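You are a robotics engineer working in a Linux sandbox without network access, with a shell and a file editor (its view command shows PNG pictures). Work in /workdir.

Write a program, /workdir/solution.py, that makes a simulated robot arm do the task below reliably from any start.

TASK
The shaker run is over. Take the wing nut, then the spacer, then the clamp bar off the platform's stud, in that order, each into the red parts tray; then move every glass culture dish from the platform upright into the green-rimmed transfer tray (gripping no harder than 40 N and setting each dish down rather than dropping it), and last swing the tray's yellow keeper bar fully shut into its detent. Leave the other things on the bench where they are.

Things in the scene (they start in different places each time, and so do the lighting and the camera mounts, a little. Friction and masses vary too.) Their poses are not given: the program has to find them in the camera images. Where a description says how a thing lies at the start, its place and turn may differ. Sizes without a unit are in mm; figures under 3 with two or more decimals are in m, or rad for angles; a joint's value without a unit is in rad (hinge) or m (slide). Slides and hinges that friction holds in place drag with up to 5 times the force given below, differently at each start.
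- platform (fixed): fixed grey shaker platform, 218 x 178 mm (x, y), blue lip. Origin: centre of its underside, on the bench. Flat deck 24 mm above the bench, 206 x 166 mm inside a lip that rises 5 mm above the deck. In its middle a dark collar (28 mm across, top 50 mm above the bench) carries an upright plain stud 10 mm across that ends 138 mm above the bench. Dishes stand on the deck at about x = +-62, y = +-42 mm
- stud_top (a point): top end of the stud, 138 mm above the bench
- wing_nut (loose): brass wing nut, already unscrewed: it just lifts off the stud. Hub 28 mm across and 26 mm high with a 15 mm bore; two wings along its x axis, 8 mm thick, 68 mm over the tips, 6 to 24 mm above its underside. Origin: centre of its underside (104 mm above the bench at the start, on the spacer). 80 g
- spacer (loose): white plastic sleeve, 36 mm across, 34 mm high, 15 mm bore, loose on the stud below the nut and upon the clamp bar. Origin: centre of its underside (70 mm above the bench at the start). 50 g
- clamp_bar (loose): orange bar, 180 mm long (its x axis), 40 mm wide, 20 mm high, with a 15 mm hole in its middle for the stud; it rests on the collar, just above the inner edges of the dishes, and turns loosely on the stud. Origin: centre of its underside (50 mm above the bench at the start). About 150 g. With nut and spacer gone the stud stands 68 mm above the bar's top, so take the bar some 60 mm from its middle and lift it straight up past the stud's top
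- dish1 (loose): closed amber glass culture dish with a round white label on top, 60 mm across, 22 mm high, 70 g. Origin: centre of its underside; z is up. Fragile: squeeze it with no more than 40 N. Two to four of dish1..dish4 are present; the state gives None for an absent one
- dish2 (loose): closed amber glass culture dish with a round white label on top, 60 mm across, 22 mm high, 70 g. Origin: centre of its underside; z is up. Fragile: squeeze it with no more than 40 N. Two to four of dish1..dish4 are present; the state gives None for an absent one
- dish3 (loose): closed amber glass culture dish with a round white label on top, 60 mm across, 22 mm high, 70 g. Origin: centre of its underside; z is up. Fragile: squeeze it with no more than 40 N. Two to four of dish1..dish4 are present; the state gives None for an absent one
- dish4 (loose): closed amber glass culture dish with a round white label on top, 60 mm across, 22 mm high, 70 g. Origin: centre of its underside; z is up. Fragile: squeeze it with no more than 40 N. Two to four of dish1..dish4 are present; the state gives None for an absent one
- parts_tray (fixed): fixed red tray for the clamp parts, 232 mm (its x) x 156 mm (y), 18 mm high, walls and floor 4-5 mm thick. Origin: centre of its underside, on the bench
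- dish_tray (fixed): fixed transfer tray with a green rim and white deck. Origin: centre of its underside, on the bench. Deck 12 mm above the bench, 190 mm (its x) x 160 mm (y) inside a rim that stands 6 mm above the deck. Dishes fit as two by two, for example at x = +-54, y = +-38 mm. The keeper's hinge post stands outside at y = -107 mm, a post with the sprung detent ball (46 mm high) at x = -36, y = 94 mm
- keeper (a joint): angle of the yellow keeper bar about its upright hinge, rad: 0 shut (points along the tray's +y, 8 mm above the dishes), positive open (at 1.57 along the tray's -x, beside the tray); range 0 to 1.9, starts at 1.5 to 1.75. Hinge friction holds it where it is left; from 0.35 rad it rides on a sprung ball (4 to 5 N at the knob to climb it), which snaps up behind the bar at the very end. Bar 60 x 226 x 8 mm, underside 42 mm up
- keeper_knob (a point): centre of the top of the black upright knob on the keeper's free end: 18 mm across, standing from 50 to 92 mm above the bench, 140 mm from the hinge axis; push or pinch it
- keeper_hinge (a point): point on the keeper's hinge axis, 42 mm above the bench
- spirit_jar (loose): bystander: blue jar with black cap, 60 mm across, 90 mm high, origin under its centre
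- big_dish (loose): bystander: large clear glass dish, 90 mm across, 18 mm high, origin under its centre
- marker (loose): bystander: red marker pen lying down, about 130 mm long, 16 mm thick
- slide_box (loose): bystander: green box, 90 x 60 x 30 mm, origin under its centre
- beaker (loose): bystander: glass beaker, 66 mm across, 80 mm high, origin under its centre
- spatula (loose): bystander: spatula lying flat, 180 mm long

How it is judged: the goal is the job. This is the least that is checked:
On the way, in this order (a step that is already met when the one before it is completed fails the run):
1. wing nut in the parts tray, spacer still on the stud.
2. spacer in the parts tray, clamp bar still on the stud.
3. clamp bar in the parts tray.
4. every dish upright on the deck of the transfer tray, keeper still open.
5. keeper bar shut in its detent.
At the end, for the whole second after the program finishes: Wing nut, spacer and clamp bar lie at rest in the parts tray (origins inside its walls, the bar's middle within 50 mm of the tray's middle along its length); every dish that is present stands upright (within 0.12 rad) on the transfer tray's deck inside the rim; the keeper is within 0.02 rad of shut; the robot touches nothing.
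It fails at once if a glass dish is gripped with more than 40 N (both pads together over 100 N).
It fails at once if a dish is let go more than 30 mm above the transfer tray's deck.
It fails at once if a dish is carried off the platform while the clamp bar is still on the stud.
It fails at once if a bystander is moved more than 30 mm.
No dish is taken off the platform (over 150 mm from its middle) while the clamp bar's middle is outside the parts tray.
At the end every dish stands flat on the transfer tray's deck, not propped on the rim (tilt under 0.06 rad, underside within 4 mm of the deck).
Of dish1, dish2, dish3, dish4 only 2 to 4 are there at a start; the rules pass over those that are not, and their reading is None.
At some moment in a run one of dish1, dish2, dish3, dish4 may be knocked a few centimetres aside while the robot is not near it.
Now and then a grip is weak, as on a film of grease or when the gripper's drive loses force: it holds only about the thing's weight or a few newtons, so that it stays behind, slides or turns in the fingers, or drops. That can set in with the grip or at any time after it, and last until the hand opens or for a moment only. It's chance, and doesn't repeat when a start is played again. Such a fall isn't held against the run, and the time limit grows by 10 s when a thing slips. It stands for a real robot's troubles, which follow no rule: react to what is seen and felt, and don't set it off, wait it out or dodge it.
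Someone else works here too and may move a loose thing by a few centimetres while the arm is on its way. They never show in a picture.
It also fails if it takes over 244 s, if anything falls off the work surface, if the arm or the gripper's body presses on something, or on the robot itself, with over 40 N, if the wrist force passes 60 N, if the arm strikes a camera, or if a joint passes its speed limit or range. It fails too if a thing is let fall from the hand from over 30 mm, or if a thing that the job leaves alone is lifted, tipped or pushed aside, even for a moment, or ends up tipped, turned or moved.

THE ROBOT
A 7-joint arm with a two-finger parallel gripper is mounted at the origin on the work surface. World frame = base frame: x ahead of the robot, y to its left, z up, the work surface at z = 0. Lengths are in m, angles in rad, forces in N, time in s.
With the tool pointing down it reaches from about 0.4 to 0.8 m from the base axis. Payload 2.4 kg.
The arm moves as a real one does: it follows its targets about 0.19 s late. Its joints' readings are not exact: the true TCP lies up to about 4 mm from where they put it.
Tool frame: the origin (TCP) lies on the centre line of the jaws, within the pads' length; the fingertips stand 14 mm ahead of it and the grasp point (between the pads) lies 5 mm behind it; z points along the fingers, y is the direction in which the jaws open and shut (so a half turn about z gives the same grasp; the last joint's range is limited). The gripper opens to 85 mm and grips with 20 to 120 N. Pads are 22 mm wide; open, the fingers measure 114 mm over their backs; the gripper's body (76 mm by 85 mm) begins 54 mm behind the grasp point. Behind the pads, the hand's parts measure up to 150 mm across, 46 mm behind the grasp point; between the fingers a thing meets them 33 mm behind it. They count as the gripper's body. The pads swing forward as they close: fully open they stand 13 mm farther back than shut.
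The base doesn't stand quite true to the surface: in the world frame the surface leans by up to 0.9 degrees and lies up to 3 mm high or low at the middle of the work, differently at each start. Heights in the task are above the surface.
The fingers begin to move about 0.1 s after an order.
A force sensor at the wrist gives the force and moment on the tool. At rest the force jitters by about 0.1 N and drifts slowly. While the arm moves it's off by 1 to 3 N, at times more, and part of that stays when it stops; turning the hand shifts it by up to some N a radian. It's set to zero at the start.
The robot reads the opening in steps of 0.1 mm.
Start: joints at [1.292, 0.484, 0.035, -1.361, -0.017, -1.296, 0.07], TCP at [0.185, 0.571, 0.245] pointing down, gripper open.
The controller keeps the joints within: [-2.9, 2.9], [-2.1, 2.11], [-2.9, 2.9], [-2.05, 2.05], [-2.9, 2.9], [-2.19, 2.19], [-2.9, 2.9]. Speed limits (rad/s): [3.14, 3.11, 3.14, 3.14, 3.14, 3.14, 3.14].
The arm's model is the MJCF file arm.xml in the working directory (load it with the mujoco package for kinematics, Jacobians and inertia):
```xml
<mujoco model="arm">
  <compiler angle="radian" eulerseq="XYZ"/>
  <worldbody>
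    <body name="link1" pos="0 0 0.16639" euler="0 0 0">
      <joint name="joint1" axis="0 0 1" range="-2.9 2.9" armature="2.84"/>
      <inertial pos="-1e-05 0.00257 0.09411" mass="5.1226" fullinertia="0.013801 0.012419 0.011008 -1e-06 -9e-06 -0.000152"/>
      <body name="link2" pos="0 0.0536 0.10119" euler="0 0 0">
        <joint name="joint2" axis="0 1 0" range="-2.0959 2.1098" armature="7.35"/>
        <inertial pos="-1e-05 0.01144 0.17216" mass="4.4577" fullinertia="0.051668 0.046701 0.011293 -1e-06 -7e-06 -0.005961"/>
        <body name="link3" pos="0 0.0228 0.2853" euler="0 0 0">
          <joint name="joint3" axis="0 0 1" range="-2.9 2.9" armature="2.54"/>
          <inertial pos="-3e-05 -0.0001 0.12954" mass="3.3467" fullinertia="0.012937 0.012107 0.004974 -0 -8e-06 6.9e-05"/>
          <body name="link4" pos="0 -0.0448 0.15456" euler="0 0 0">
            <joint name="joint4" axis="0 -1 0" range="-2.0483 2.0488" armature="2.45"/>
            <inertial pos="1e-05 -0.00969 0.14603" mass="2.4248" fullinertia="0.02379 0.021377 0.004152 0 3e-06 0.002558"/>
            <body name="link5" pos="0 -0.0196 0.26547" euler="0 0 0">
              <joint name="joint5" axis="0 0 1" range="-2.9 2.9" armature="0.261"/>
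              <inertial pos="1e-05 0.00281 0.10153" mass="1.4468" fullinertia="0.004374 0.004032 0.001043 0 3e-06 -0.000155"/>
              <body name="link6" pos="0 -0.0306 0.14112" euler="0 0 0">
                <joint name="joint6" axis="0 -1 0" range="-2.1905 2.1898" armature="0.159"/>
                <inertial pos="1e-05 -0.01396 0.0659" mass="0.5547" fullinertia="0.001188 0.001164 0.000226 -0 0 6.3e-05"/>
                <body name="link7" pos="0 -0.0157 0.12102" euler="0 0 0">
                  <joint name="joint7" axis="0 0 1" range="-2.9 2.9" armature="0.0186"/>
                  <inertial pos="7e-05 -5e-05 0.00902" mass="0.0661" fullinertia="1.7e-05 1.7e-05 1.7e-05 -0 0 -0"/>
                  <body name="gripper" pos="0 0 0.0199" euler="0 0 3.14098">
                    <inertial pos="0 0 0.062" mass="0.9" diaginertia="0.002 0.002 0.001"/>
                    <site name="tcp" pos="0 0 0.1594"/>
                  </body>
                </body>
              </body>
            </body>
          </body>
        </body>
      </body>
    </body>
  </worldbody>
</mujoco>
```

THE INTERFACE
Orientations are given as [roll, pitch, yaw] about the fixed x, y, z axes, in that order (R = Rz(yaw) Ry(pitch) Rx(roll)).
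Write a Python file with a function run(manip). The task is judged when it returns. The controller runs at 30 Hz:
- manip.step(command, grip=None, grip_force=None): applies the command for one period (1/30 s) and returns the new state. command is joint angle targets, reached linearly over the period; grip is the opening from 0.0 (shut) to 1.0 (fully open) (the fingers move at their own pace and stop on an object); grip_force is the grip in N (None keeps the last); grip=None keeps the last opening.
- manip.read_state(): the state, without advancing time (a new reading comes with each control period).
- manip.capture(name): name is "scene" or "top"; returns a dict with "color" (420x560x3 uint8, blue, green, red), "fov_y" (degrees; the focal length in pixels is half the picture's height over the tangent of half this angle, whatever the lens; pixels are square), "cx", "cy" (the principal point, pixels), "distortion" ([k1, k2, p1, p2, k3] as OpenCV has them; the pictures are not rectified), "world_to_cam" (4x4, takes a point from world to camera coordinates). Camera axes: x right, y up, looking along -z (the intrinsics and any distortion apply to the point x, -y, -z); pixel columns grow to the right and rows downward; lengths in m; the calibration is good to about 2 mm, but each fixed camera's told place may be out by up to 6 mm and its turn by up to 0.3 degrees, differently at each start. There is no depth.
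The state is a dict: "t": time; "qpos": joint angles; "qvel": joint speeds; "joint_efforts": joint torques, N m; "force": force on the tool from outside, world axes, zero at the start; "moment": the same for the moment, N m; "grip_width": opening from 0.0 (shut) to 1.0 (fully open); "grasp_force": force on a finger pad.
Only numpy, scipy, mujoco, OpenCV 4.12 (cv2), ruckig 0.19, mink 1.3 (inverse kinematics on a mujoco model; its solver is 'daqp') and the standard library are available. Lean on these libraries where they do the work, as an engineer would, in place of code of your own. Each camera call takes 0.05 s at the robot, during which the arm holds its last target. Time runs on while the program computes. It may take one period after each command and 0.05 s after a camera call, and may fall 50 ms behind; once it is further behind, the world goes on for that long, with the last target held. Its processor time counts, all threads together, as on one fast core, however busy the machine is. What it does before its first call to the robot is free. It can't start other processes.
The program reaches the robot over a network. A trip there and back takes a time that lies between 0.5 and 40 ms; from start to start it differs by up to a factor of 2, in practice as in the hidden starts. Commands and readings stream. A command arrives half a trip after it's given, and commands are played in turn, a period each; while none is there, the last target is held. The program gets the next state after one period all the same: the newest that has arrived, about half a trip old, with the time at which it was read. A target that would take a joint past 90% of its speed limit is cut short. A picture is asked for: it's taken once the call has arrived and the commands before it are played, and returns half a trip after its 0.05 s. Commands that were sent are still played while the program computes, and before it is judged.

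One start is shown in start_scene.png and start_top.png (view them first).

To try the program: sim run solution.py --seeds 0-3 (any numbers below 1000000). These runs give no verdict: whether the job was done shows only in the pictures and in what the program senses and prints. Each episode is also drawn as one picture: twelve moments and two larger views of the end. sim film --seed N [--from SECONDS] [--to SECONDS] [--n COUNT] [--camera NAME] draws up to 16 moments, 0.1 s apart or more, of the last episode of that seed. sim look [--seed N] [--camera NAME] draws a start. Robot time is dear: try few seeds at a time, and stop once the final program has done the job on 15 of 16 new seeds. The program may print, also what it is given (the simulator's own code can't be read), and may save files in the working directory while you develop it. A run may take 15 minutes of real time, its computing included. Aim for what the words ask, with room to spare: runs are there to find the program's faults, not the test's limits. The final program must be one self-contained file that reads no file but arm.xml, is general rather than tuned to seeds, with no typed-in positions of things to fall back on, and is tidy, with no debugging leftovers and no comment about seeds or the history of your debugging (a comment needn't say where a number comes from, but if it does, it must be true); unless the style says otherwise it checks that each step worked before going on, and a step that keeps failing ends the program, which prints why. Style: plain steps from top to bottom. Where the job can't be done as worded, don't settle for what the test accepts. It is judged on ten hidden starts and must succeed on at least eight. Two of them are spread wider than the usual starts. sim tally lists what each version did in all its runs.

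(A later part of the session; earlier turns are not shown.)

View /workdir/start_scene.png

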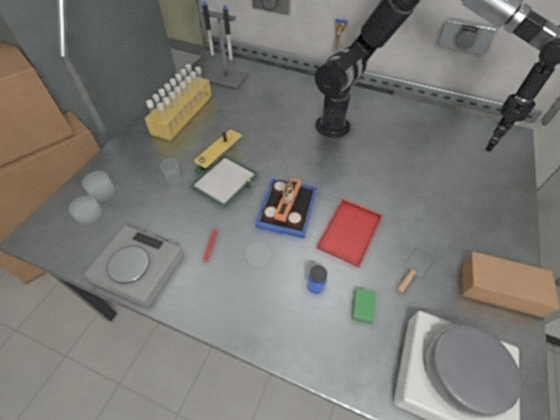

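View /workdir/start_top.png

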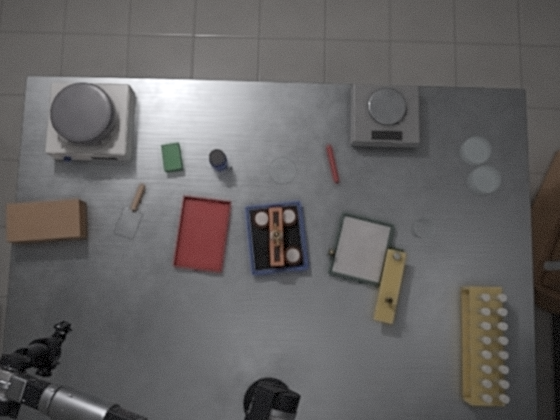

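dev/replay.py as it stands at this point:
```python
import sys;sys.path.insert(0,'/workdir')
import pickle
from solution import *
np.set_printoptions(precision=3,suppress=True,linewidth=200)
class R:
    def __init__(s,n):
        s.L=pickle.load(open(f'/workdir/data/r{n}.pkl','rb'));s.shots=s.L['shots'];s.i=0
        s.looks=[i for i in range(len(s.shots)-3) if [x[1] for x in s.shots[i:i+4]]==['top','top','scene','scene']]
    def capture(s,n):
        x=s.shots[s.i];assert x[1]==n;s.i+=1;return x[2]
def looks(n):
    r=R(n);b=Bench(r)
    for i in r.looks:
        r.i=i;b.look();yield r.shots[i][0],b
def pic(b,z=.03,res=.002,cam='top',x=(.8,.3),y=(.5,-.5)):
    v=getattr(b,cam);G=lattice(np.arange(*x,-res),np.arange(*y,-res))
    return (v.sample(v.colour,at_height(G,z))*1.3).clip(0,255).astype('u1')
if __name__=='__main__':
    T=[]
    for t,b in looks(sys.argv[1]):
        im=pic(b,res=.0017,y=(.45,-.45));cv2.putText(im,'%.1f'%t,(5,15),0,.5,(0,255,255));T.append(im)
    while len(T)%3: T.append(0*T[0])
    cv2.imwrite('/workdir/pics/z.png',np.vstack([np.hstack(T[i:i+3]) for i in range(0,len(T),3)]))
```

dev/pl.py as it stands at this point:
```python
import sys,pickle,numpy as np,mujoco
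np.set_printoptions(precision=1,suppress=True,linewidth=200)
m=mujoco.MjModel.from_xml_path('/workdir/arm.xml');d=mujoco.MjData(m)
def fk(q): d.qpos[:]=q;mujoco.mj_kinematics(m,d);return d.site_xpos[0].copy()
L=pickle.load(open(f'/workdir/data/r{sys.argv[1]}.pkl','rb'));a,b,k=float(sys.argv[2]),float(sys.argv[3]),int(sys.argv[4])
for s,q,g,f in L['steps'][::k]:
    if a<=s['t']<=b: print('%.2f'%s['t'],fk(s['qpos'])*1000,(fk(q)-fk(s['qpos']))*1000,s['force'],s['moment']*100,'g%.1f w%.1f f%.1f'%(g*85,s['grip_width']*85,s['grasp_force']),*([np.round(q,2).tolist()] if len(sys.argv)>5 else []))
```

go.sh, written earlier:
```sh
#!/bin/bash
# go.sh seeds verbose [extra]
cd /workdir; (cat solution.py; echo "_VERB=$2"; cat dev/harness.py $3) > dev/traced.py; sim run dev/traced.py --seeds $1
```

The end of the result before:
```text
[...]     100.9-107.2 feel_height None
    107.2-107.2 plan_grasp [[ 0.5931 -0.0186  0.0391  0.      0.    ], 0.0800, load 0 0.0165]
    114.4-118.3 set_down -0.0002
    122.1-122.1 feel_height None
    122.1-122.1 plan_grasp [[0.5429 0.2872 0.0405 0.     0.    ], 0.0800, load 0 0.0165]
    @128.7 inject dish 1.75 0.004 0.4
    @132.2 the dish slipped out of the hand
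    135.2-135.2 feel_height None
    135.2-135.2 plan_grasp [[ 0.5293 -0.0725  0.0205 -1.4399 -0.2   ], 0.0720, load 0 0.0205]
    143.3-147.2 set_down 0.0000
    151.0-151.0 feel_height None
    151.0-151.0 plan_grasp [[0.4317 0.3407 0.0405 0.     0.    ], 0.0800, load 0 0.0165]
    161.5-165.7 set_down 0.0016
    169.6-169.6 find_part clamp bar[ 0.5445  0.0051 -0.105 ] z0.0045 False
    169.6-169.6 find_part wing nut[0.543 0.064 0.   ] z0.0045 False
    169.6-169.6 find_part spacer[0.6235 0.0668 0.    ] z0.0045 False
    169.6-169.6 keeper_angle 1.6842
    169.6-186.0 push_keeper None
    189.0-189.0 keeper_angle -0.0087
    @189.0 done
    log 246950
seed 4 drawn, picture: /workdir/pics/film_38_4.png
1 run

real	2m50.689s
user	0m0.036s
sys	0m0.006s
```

```bash
cd /workdir; python dev/replay.py 246950
```

View /workdir/pics/z.png

```bash
cd /workdir; time dev/go.sh 100-107 0
```

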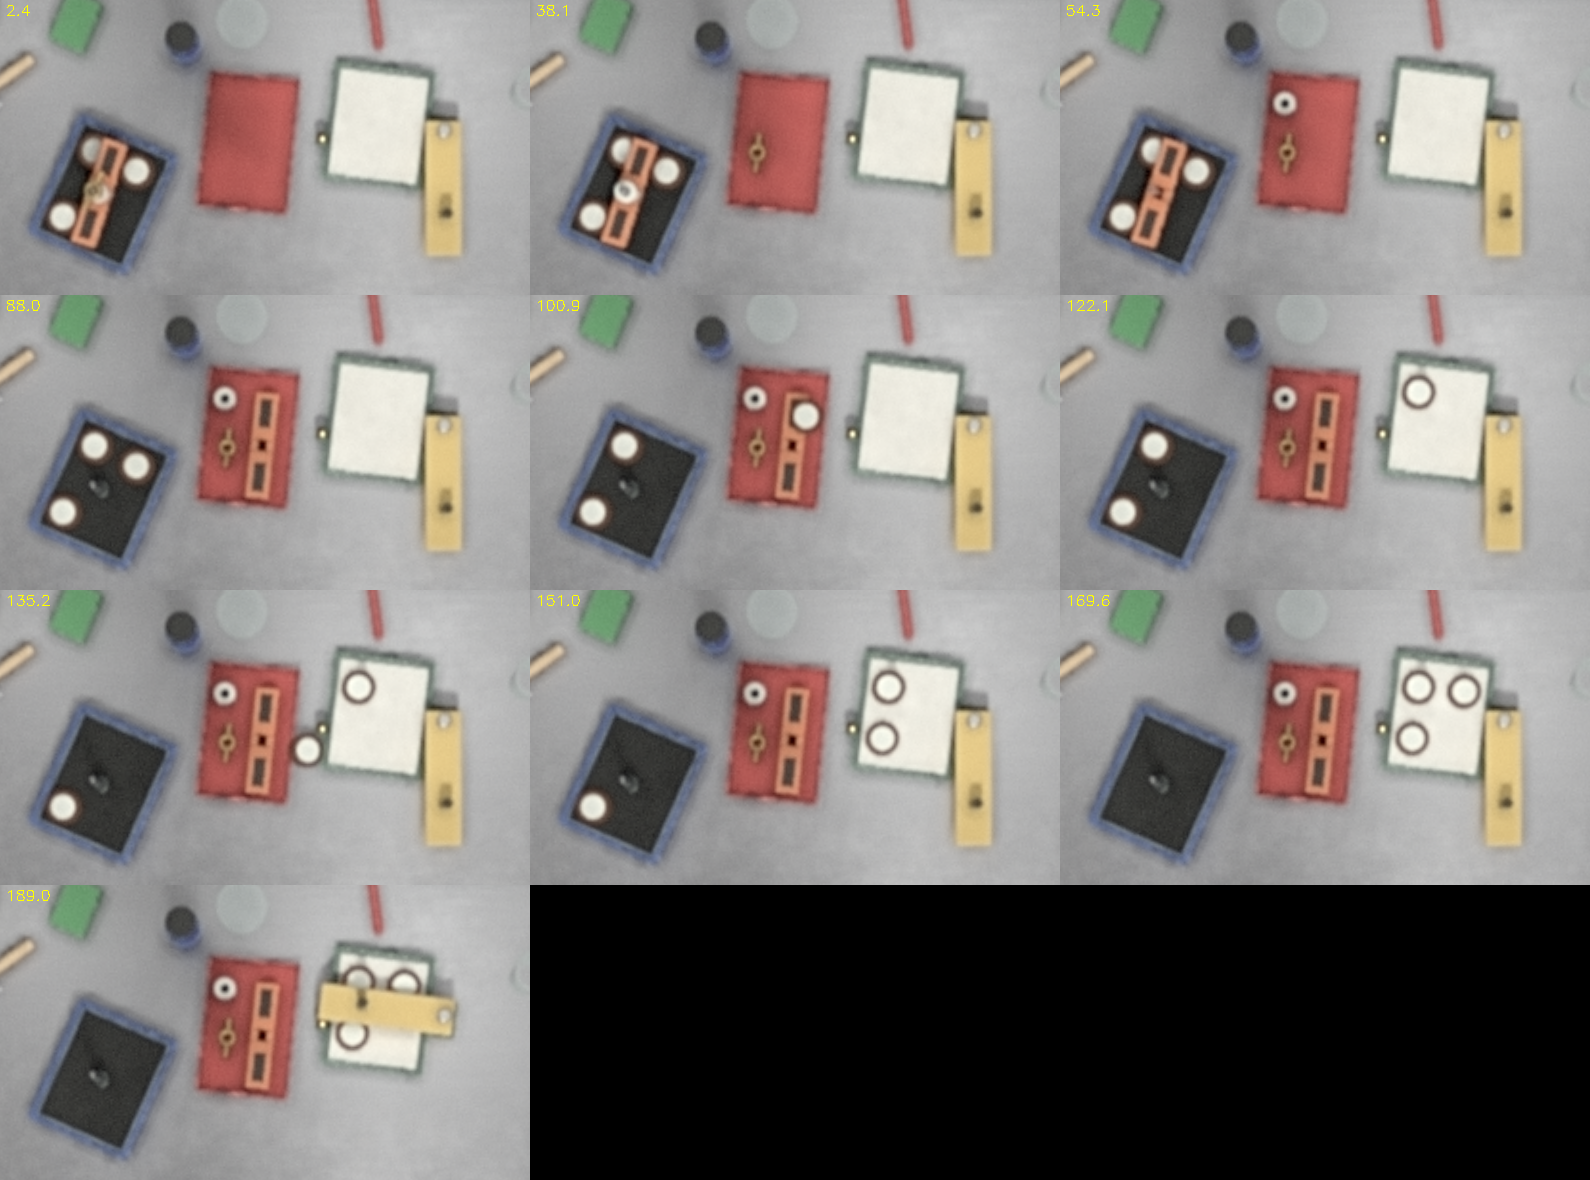

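```text
seed 100: ran (165.36 s, 2.68 s of it while the program computed)
  peaks (forces smoothed over 0.04 s; joint_speed as a share of its limit): {'wrist_N': 23.13, 'joint_speed': 0.59}; upsets: ['dish4 knocked at 30.0 s']
  printed:
    @134.9 the fingers landed on something by the spacer
    @142.4 the fingers landed on something by the spacer
    @163.6 done
    log 248479
seed 101: ran (188.22 s, 3.19 s of it while the program computed)
  peaks (forces smoothed over 0.04 s; joint_speed as a share of its limit): {'wrist_N': 23.01, 'joint_speed': 0.46}; upsets: ['dish1 knocked at 30.4 s']
  printed:
    @152.1 the fingers landed on something by the spacer
    @160.0 the fingers landed on something by the spacer
    @167.9 the fingers landed on something by the spacer
    @175.8 the fingers landed on something by the spacer
    @183.7 the fingers landed on something by the spacer
    @186.4 stopped: could not get the spacer into the parts tray
    log 248682
seed 102: ran (170.62 s, 2.73 s of it while the program computed)
  peaks (forces smoothed over 0.04 s; joint_speed as a share of its limit): {'wrist_N': 22.06, 'joint_speed': 0.62}; upsets: ['dish3 knocked at 31.7 s']
  printed:
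    @28.3 the grip on the wing nut is weak
    @168.9 done
    log 248618
seed 103: ran (134.07 s, 2.26 s of it while the program computed)
  peaks (forces smoothed over 0.04 s; joint_speed as a share of its limit): {'wrist_N': 21.89, 'joint_speed': 0.63}; upsets: ['dish3 knocked at 30.3 s']
  printed:
    @132.4 done
    log 248151
seed 104: ran (110.02 s, 1.79 s of it while the program computed)
  peaks (forces smoothed over 0.04 s; joint_speed as a share of its limit): {'wrist_N': 16.24, 'joint_speed': 0.77}; upsets: ['dish1 knocked at 29.7 s']
  printed:
    @108.7 stopped: the arm cannot reach where it has to go
    log 249245
seed 105: ran (153.07 s, 2.42 s of it while the program computed)
  peaks (forces smoothed over 0.04 s; joint_speed as a share of its limit): {'wrist_N': 25.25, 'joint_speed': 0.58}; upsets: ['dish3 knocked at 31.8 s']
  printed:
    @151.3 done
    log 249999
seed 106: ran (135.0 s, 2.37 s of it while the program computed)
  peaks (forces smoothed over 0.04 s; joint_speed as a share of its limit): {'wrist_N': 22.99, 'joint_speed': 0.5}; upsets: ['dish2 knocked at 39.2 s']
  printed:
    @101.9 the grip on the dish is weak
    @133.3 done
    log 249926
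seed 107: ran (138.04 s, 2.28 s of it while the program computed)
  peaks (forces smoothed over 0.04 s; joint_speed as a share of its limit): {'wrist_N': 23.59, 'joint_speed': 0.58}; upsets: ['dish3 knocked at 49.8 s']
  printed:
    @28.6 the grip on the wing nut is weak
    @75.9 the clamp bar touched 9 mm early
    @136.4 done
    log 250049
seed 100 drawn, picture: /workdir/pics/film_46_100.png
seed 101 drawn, picture: /workdir/pics/film_46_101.png
seed 102 drawn, picture: /workdir/pics/film_46_102.png
seed 103 drawn, picture: /workdir/pics/film_46_103.png
seed 104 drawn, picture: /workdir/pics/film_46_104.png
seed 105 drawn, picture: /workdir/pics/film_46_105.png
seed 106 drawn, picture: /workdir/pics/film_46_106.png
seed 107 drawn, picture: /workdir/pics/film_46_107.png
8 run

real	5m7.047s
user	0m0.025s
sys	0m0.014s
```

```bash
cd /workdir; python - <<'E'
import pickle
for n,a in (('249245',88),('248479',125),('250049',55)):
    print(n)
    for m in pickle.load(open(f'data/r{n}.pkl','rb'))['marks']:
        if m[0]==' ' and n=='250049' or m[0]!=' ' and a<float(m.split('-')[0])<a+25: print(m)
E
python dev/pl.py 249245 105.5 110 6 q; python dev/pl.py 250049 73 79 6; python dev/replay.py 249245
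```

View /workdir/pics/z.png

```text
249245
93.2-93.2 find_dishes [dish[0.4228 0.2817 0.0117] z0.024 False, dish[0.4373 0.1852 0.0094] z0.024 False, dish[ 0.5043 -0.2058  0.0286] z0.012 False]
93.2-93.2 find_dishes [dish[0.4228 0.2817 0.0117] z0.024 False, dish[0.4373 0.1852 0.0094] z0.024 False, dish[ 0.5043 -0.2058  0.0286] z0.012 False]
93.2-93.2 feel_height None
93.2-93.2 plan_grasp [[ 0.4373  0.1852  0.0405  0.7854 -0.2   ], 0.0800, load 0 0.0165]
95.2-95.2 any_moved False
93.2-99.7 take load 0 0.0165
99.7-99.7 plan_release [[ 0.4117 -0.2051  0.0285  1.8138 -0.2   ], 0.0086]
99.7-99.7 plan_carry route z=0.076
102.1-102.1 any_moved False
102.1-105.9 set_down 0.0000
248479
129.4-129.4 find_dishes [dish[ 0.5621 -0.1302  0.0343] z0.012 False, dish[ 0.6521 -0.2073  0.0199] z0.012 False, dish[ 0.6538 -0.1362  0.0153] z0.012 False]
129.4-129.4 find_dishes [dish[ 0.5621 -0.1302  0.0343] z0.012 False, dish[ 0.6521 -0.2073  0.0199] z0.012 False, dish[ 0.6538 -0.1362  0.0153] z0.012 False]
129.4-129.4 find_part clamp bar[0.6137 0.0582 0.1239] z0.0045 False
129.4-129.4 find_part wing nut[0.5879 0.112  0.    ] z0.0045 False
129.4-129.4 find_dishes [dish[ 0.5621 -0.1302  0.0343] z0.012 False, dish[ 0.6521 -0.2073  0.0199] z0.012 False, dish[ 0.6538 -0.1362  0.0153] z0.012 False]
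129.4-129.4 find_part spacer[ 0.563  -0.1334  0.    ] z0.012 False
129.4-129.4 find_dishes [dish[ 0.6521 -0.2073  0.0199] z0.012 False, dish[ 0.6538 -0.1362  0.0153] z0.012 False]
129.4-129.4 find_part spacer[ 0.563  -0.1334  0.    ] z0.012 False
129.4-129.4 find_dishes [dish[ 0.6521 -0.2073  0.0199] z0.012 False, dish[ 0.6538 -0.1362  0.0153] z0.012 False]
129.4-129.4 feel_height None
129.4-129.4 plan_grasp [[ 0.563  -0.1334  0.032   0.      0.    ], 0.0560, load 0 0.0200]
131.9-131.9 any_moved False
137.4-137.4 find_dishes [dish[ 0.6521 -0.2073  0.0161] z0.012 False, dish[ 0.6538 -0.1363  0.0056] z0.012 False]
137.4-137.4 find_part spacer[ 0.563  -0.1334  0.    ] z0.012 False
137.4-137.4 find_dishes [dish[ 0.6521 -0.2073  0.0161] z0.012 False, dish[ 0.6538 -0.1363  0.0056] z0.012 False]
137.4-137.4 feel_height None
137.4-137.4 plan_grasp [[ 0.563  -0.1334  0.032   0.      0.    ], 0.0560, load 0 0.0200]
139.4-139.4 any_moved False
145.0-145.0 find_dishes [dish[ 0.6521 -0.2073  0.0148] z0.012 False, dish[ 0.6538 -0.1363  0.0056] z0.012 False]
145.0-145.0 find_part spacer[0.6655 0.1357 0.    ] z0.0045 False
145.0-145.0 keeper_angle 1.6493
145.0-160.6 push_keeper None
250049
   corr axis0 1.8 pred 0.0
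   corr axis1 13.2 pred 0.0
   corr axis2 -0.8 pred 0.0
   corr axis2 -0.5 pred -0.8
   corr axis2 -0.6 pred -0.6
57.9-57.9 find_dishes [dish[0.5397 0.4284 0.0353] z0.024 False, dish[0.5813 0.3703 0.0015] z0.024 False]
57.9-57.9 find_part spacer[0.6175 0.1597 0.    ] z0.0045 False
57.9-57.9 plan_release [[0.5131 0.0734 0.021  0.1483 0.    ], 0.0090]
57.9-57.9 find_part clamp bar[0.5082 0.3634 0.4707] z0.05 True
57.9-57.9 find_dishes [dish[0.5397 0.4284 0.0353] z0.024 False, dish[0.5813 0.3703 0.0015] z0.024 False]
57.9-57.9 plan_grasp [[0.4574 0.3376 0.0665 0.4707 0.    ], 0.0600, load 0.057 0.0165]
57.9-65.8 take load 0.057 0.0165
65.8-65.8 plan_release [[0.5131 0.0734 0.021  0.1483 0.    ], 0.0090]
65.8-65.8 plan_carry route z=0.182
75.9-79.3 lay_flat None
67.8-79.3 set_down 0.0012
   corr axis2 1.8 pred -0.4
   corr axis0 5.2 pred 1.8
   corr axis1 10.6 pred 13.1
   corr axis2 1.6 pred 1.0
   corr axis0 5.2 pred 4.3
   corr axis1 10.8 pred 11.2
105.59 [ 421.4 -206.1   28.5] [-0.3  0.1 -2.1] [-0.3  0.4 -0.8] [-14.8  -4.6   0.5] g0.0 w58.6 f28.1 [-0.01, 0.87, -0.71, -1.66, 0.77, -1.07, -2.87]
105.79 [ 421.4 -206.5   28.2] [-0.1  0.3  0.1] [0.1 1.4 7.6] [ 42.8 -18.9   2.2] g0.0 w58.6 f28.7 [-0.01, 0.87, -0.71, -1.66, 0.77, -1.07, -2.86]
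105.99 [ 421.4 -206.4   28.3] [ 0.   0.3 -0. ] [1.  0.2 4.6] [  9.8 -31.4  -3.7] g72.7 w58.6 f28.5 [-0.01, 0.87, -0.71, -1.66, 0.77, -1.07, -2.86]
106.19 [ 420.9 -206.3   27.8] [0.5 0.1 0.5] [0.1 0.1 0.3] [-12.9  -3.6   0.8] g72.7 w72.6 f0.0 [-0.01, 0.87, -0.71, -1.66, 0.77, -1.07, -2.86]
106.39 [ 420.6 -205.8   28.1] [ 0.7 -0.4 12.3] [-0.2  0.5 -0.9] [-13.5  -3.9   0.4] g72.7 w72.6 f0.0 [-0.0, 0.85, -0.72, -1.66, 0.76, -1.09, -2.85]
106.59 [ 420.9 -206.    40. ] [ 0.5 -0.2 13.2] [ 1.4  0.3 -0.1] [-12.5  -2.8   0.5] g72.7 w72.6 f0.0 [0.0, 0.83, -0.73, -1.65, 0.74, -1.11, -2.83]
106.79 [ 421.7 -206.7   52.3] [-0.3  0.6  4.2] [-0.4 -0.1 -0.3] [-12.5  -2.5   1.2] g72.7 w72.6 f0.0 [-0.0, 0.82, -0.72, -1.65, 0.73, -1.11, -2.83]
106.99 [ 420.6 -206.    58.7] [ 0.7 -0.2 35.4] [-0.2  0.8 -1.2] [-16.   -2.6   1.3] g72.7 w72.6 f0.0 [0.01, 0.76, -0.74, -1.64, 0.68, -1.17, -2.78]
107.19 [ 421.3 -205.5   95.8] [-0.  -0.7 60.4] [-3.3  1.7 -1.4] [-14.   -3.5   1.3] g72.7 w72.6 f0.0 [0.03, 0.66, -0.76, -1.59, 0.59, -1.27, -2.7]
107.39 [ 422.6 -206.1  153.2] [-1.2 -0.1 34.9] [0.6 0.5 0.4] [-10.1  -4.7  -0. ] g72.7 w72.6 f0.0 [0.02, 0.6, -0.73, -1.56, 0.53, -1.32, -2.65]
107.59 [ 422.3 -206.4  185.1] [-1.1  0.3  4.8] [0.1 0.2 1. ] [-11.1  -3.1  -0.1] g72.7 w72.6 f0.0 [0.01, 0.59, -0.71, -1.56, 0.51, -1.32, -2.63]
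107.79 [ 421.7 -205.2  189.6] [-6.5  6.5  7. ] [0.2 0.1 0.2] [-15.1  -5.6   0. ] g72.7 w72.6 f0.0 [0.03, 0.55, -0.72, -1.59, 0.5, -1.3, -2.56]
107.99 [ 414.6 -197.2  196.7] [-18.   20.6  20.4] [-0.3 -0.4 -1.3] [-14.9  -5.3   0.2] g72.7 w72.6 f0.0 [0.15, 0.47, -0.79, -1.66, 0.49, -1.28, -2.33]
108.19 [ 396.7 -176.5  216.9] [-24.1  28.6  26.7] [ 3.  -0.2 -3.4] [-12.7  -1.8   0.2] g72.7 w72.6 f0.0 [0.32, 0.32, -0.85, -1.75, 0.4, -1.24, -1.95]
108.39 [ 373.2 -148.4  243.6] [-24.6  29.3  26.6] [-0.1  1.8 -1.4] [-9.5  1.1 -0.5] g72.7 w72.6 f0.0 [0.51, 0.14, -0.86, -1.82, 0.23, -1.22, -1.47]
108.59 [ 349.5 -117.3  271.4] [-19.6  22.8  23.6] [-1.3  0.   1.4] [-4.1  4.   0.6] g72.7 w72.6 f0.0 [0.97, 0.03, -1.12, -1.84, 0.11, -1.25, -0.97]
73.08 [514.9  86.5  74.7] [-0. -0. -5.] [ 0.1  0.1 -1.5] [-2.1  7.2 -0.8] g0.0 w38.1 f71.3
73.28 [514.9  86.6  70. ] [ 0.  -0.1 -4.9] [ 0.2  0.4 -1.5] [-2.1  7.7 -2.4] g0.0 w38.1 f71.3
73.47 [514.9  86.5  65.3] [-0.   0.  -4.9] [ 0.2  0.8 -1.8] [-1.4  6.3 -1.9] g0.0 w38.1 f71.3
73.67 [514.9  86.4  60.6] [-0.   0.1 -5. ] [-0.5 -0.4 -1.1] [-1.3  7.  -1.2] g0.0 w38.1 f71.3
73.88 [514.9  86.5  55.9] [-0.  0. -5.] [-0.1 -0.1 -0.8] [-2.   8.2 -1.5] g0.0 w38.1 f71.3
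74.08 [514.9  86.5  51.3] [ 0.  -0.  -2.8] [-0.6  0.3 -1.5] [-2.   7.1 -1.2] g0.0 w38.1 f71.3
74.28 [514.9  86.2  48.7] [ 0.1  0.3 -0.3] [-0.3  0.1 -1.4] [-1.8  6.7 -1.9] g0.0 w38.1 f71.3
74.47 [515.1  85.8  48.2] [-0.2  0.7 -3.1] [-0.5  0.1 -0.9] [-2.2  7.3 -1.9] g0.0 w38.1 f71.3
74.67 [515.1  85.8  45.3] [-0.2  0.7 -3.9] [ 0.1 -0.  -1. ] [-1.6  7.5 -1.4] g0.0 w38.1 f71.3
74.88 [515.   85.8  41.7] [-0.1  0.7 -3.9] [-0.9 -0.3 -1.7] [-1.9  7.5 -0.6] g0.0 w38.1 f71.3
75.08 [515.   86.1  38.2] [-0.1  0.4 -3.9] [-0.6  0.1 -0.7] [-1.4  6.6 -1.9] g0.0 w38.1 f71.3
75.28 [515.   86.2  34.6] [-0.   0.3 -3.9] [ 0.1 -0.2 -1.3] [-2.   7.1 -1.7] g0.0 w38.1 f71.3
75.47 [515.2  86.4  31.1] [-0.3  0.1 -2.7] [-1.3  0.5  1.4] [ -1.2 -15.5  -2.5] g0.0 w38.1 f71.6
75.67 [515.4  86.6  29.1] [-0.  -0.1  0.7] [-1.6 -0.9  3.7] [ -8.7 -45.4 -10.6] g0.0 w38.1 f71.9
75.88 [515.4  86.6  29.1] [-0.  -0.1  0.7] [-0.1 -0.3  3.6] [ -3.1 -67.9  -9. ] g0.0 w38.1 f71.9
76.08 [515.4  86.6  29.3] [-0.  -0.1  0.4] [ 0.8 -0.4  3.3] [ -1.2 -83.9  -9. ] g38.3 w38.1 f71.9
76.28 [515.3  86.6  29.5] [-0.  -0.1  0.3] [ 1.  -0.4  3.1] [ -1.  -84.2  -7.6] g38.4 w38.4 f60.3
76.47 [515.3  86.6  29.5] [ 0.1 -0.1  0.3] [ 1.1 -0.3  3. ] [  1.  -85.9  -6. ] g38.6 w38.6 f49.4
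76.67 [515.2  86.6  29.5] [ 0.1 -0.1  0.3] [ 1.  -0.2  3.1] [  3.1 -83.5  -4.6] g38.7 w38.9 f43.6
76.88 [515.2  86.6  29.5] [ 0.1 -0.1  0.3] [ 1.  -0.1  3. ] [  5.5 -84.6  -3. ] g38.9 w39.0 f37.8
77.08 [515.1  86.7  29.7] [ 0.2 -0.2  0.1] [0.6 0.  1.9] [  2.4 -61.3  -4. ] g39.1 w39.1 f31.8
77.28 [515.   86.6  29.7] [ 0.3 -0.2  0.1] [ 0.6 -0.2  1.9] [  3.  -61.3  -3.1] g39.2 w39.2 f26.0
77.47 [514.9  86.7  29.7] [ 0.5 -0.2  0.1] [-0.1 -0.1  1. ] [  2.6 -42.   -1.3] g39.4 w39.3 f20.0
77.67 [514.8  86.7  29.6] [ 0.6 -0.2  0.1] [ 0.2 -0.1  0.7] [  0.7 -31.4  -2.2] g39.5 w39.5 f14.1
77.88 [514.7  86.7  29.6] [ 1.4  0.  -0.4] [ 0.2 -0.1 -0.1] [  0.3 -20.2  -0.3] g39.6 w39.6 f8.1
78.08 [514.6  86.6  29.6] [ 1.1 -0.  -3.9] [-0.5  0.   0.2] [ 2.1 -8.   0.5] g39.6 w39.7 f7.1
78.28 [515.7  85.9  26.8] [-0.4  0.7 -4.7] [-0.4 -0.1  0.1] [-0.6 -3.5 -0.8] g39.6 w39.7 f7.1
78.47 [516.2  86.5  23. ] [-1.   0.  -2.5] [-0.5 -0.2  0.3] [-3.4 -7.  -4.1] g39.6 w39.7 f7.1
78.67 [516.   86.5  21.6] [-0.8  0.  -1.1] [-1.8 -1.5 14.6] [-36.1  20.9 -11.2] g39.6 w39.7 f8.4
78.88 [516.1  86.5  21.6] [-0.  0. -0.] [-1.4 -0.8 12.2] [-27.8  11.   -7.9] g39.6 w39.7 f8.1
```

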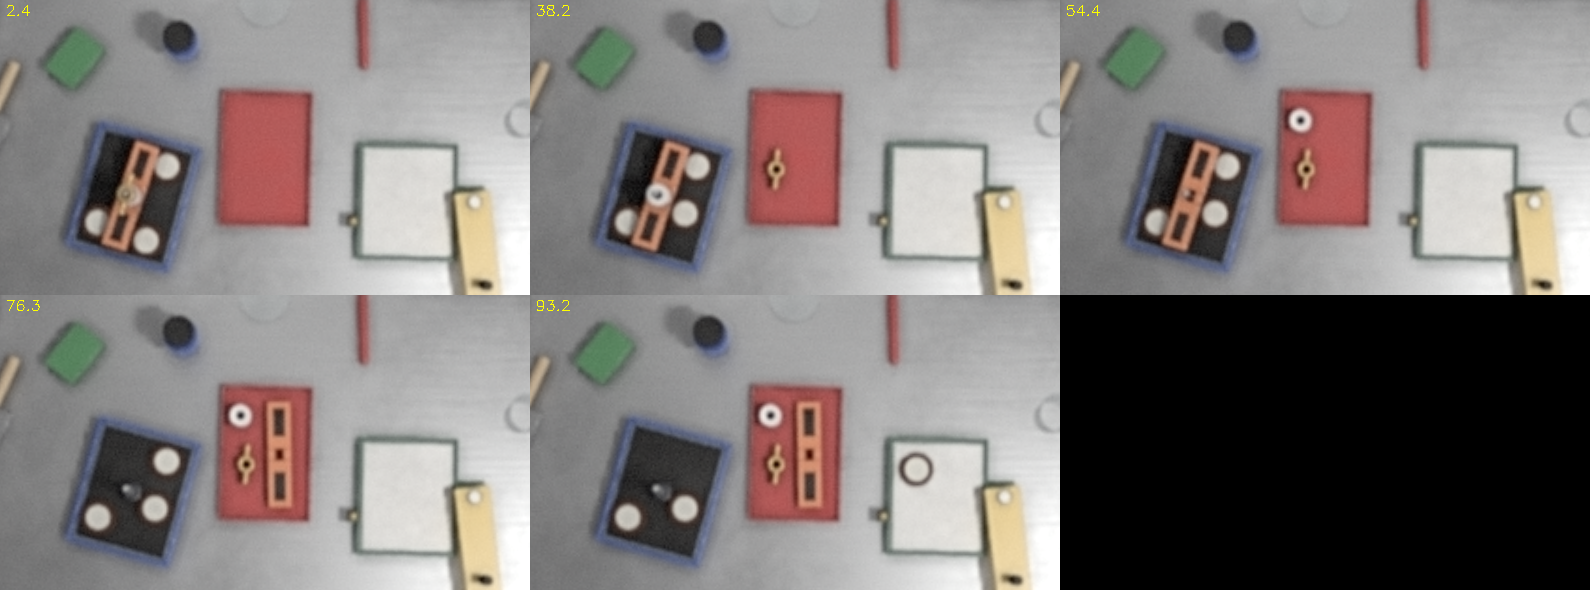

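```bash
cd /workdir; cat > dev/sc.py <<'E'
from replay import *
import glob
N=[];S=[]
for n in '229223 231104 230925 230800 230850 232554 232758 238091 239822 239864 245013 248479 248682 248618 248151 249245 249999 249926 250049'.split():
    last=None;k=0
    for t,b in looks(n):
        if t==last or t<5 or t>62: continue
        last=t;top=b.top
        tray=inside(b.parts_tray,GRID,.116,.078)
        brass = top.plan(np.clip(top.yellow - 0.25 * np.abs(top.red), 0, 0.3), 0.03)
        al=(ndimage.uniform_filter(b.change(0.03), 11) > 12)&(distance(GRID, b.platform) > 0.025)
        a=search(brass,.06,.016,allowed=al&tray,step=15)[1];c=search(brass,.06,.016,allowed=al&~tray,step=15)[1]
        w=top.plan(np.clip(top.colour.min(-1)-b.first.colour.min(-1),0,255)*(top.yellow<.1),.035)
        g=ndimage.gaussian_filter(w,3.5)
        print(n,round(t),'nut in %.3f out %.3f'%(a,c),'| white gain in tray %.0f'%g[tray].max(),'| stud',np.array(b.hue_at_stud(.104)))
E
python dev/sc.py
```

```text
229223 36 nut in 0.109 out 0.038 | white gain in tray 2 | stud [0.036 0.032]
229223 53 nut in 0.107 out 0.035 | white gain in tray 53 | stud [0.358 0.176]
231104 37 nut in 0.077 out 0.027 | white gain in tray 1 | stud [0.036 0.054]
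231104 54 nut in 0.077 out 0.026 | white gain in tray 56 | stud [0.396 0.165]
230925 38 nut in 0.108 out 0.032 | white gain in tray 1 | stud [0.023 0.022]
230925 54 nut in 0.109 out 0.036 | white gain in tray 59 | stud [0.343 0.157]
230800 37 nut in 0.116 out 0.037 | white gain in tray 1 | stud [0.008 0.058]
230800 45 nut in 0.117 out 0.038 | white gain in tray 1 | stud [0.007 0.058]
230800 61 nut in 0.116 out 0.034 | white gain in tray 51 | stud [0.341 0.168]
230850 36 nut in 0.116 out 0.032 | white gain in tray 3 | stud [0.022 0.054]
230850 52 nut in 0.118 out 0.031 | white gain in tray 53 | stud [0.398 0.174]
232554 38 nut in 0.156 out 0.030 | white gain in tray 1 | stud [0.011 0.058]
232554 45 nut in 0.157 out 0.028 | white gain in tray 1 | stud [0.021 0.06 ]
232554 61 nut in 0.156 out 0.033 | white gain in tray 50 | stud [0.379 0.165]
232758 37 nut in 0.072 out 0.041 | white gain in tray 2 | stud [0.013 0.042]
232758 53 nut in 0.068 out 0.041 | white gain in tray 50 | stud [0.312 0.163]
238091 36 nut in -0.000 out 0.156 | white gain in tray 1 | stud [0.011 0.059]
238091 59 nut in 0.183 out 0.039 | white gain in tray 1 | stud [0.012 0.058]
239822 40 nut in 0.106 out 0.032 | white gain in tray 2 | stud [0.023 0.021]
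239822 53 nut in 0.105 out 0.036 | white gain in tray 2 | stud [0.345 0.159]
239864 38 nut in 0.107 out 0.031 | white gain in tray 3 | stud [0.02  0.056]
239864 51 nut in 0.108 out 0.038 | white gain in tray 9 | stud [0.402 0.173]
245013 40 nut in 0.108 out 0.033 | white gain in tray 2 | stud [0.023 0.022]
245013 53 nut in 0.107 out 0.034 | white gain in tray 1 | stud [0.346 0.157]
248479 39 nut in 0.094 out 0.028 | white gain in tray 1 | stud [0.015 0.025]
248479 55 nut in 0.094 out 0.025 | white gain in tray 51 | stud [0.326 0.135]
248682 40 nut in 0.089 out 0.019 | white gain in tray 2 | stud [0.034 0.013]
248682 56 nut in 0.087 out 0.024 | white gain in tray 56 | stud [0.393 0.143]
248618 41 nut in 0.110 out 0.019 | white gain in tray 2 | stud [0.022 0.026]
248618 57 nut in 0.111 out 0.027 | white gain in tray 44 | stud [0.359 0.132]
248151 40 nut in 0.098 out 0.034 | white gain in tray 1 | stud [0.055 0.011]
248151 58 nut in 0.098 out 0.029 | white gain in tray 61 | stud [0.32  0.143]
249245 38 nut in 0.113 out 0.038 | white gain in tray 1 | stud [0.032 0.024]
249245 54 nut in 0.115 out 0.034 | white gain in tray 57 | stud [0.368 0.156]
249999 40 nut in 0.096 out 0.012 | white gain in tray 1 | stud [0.045 0.022]
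249999 57 nut in 0.095 out 0.011 | white gain in tray 41 | stud [0.422 0.13 ]
249926 40 nut in 0.125 out 0.027 | white gain in tray 1 | stud [0.042 0.05 ]
249926 56 nut in 0.123 out 0.027 | white gain in tray 44 | stud [0.386 0.152]
250049 41 nut in 0.095 out 0.037 | white gain in tray 3 | stud [0.044 0.03 ]
250049 58 nut in 0.099 out 0.034 | white gain in tray 57 | stud [0.363 0.158]
```

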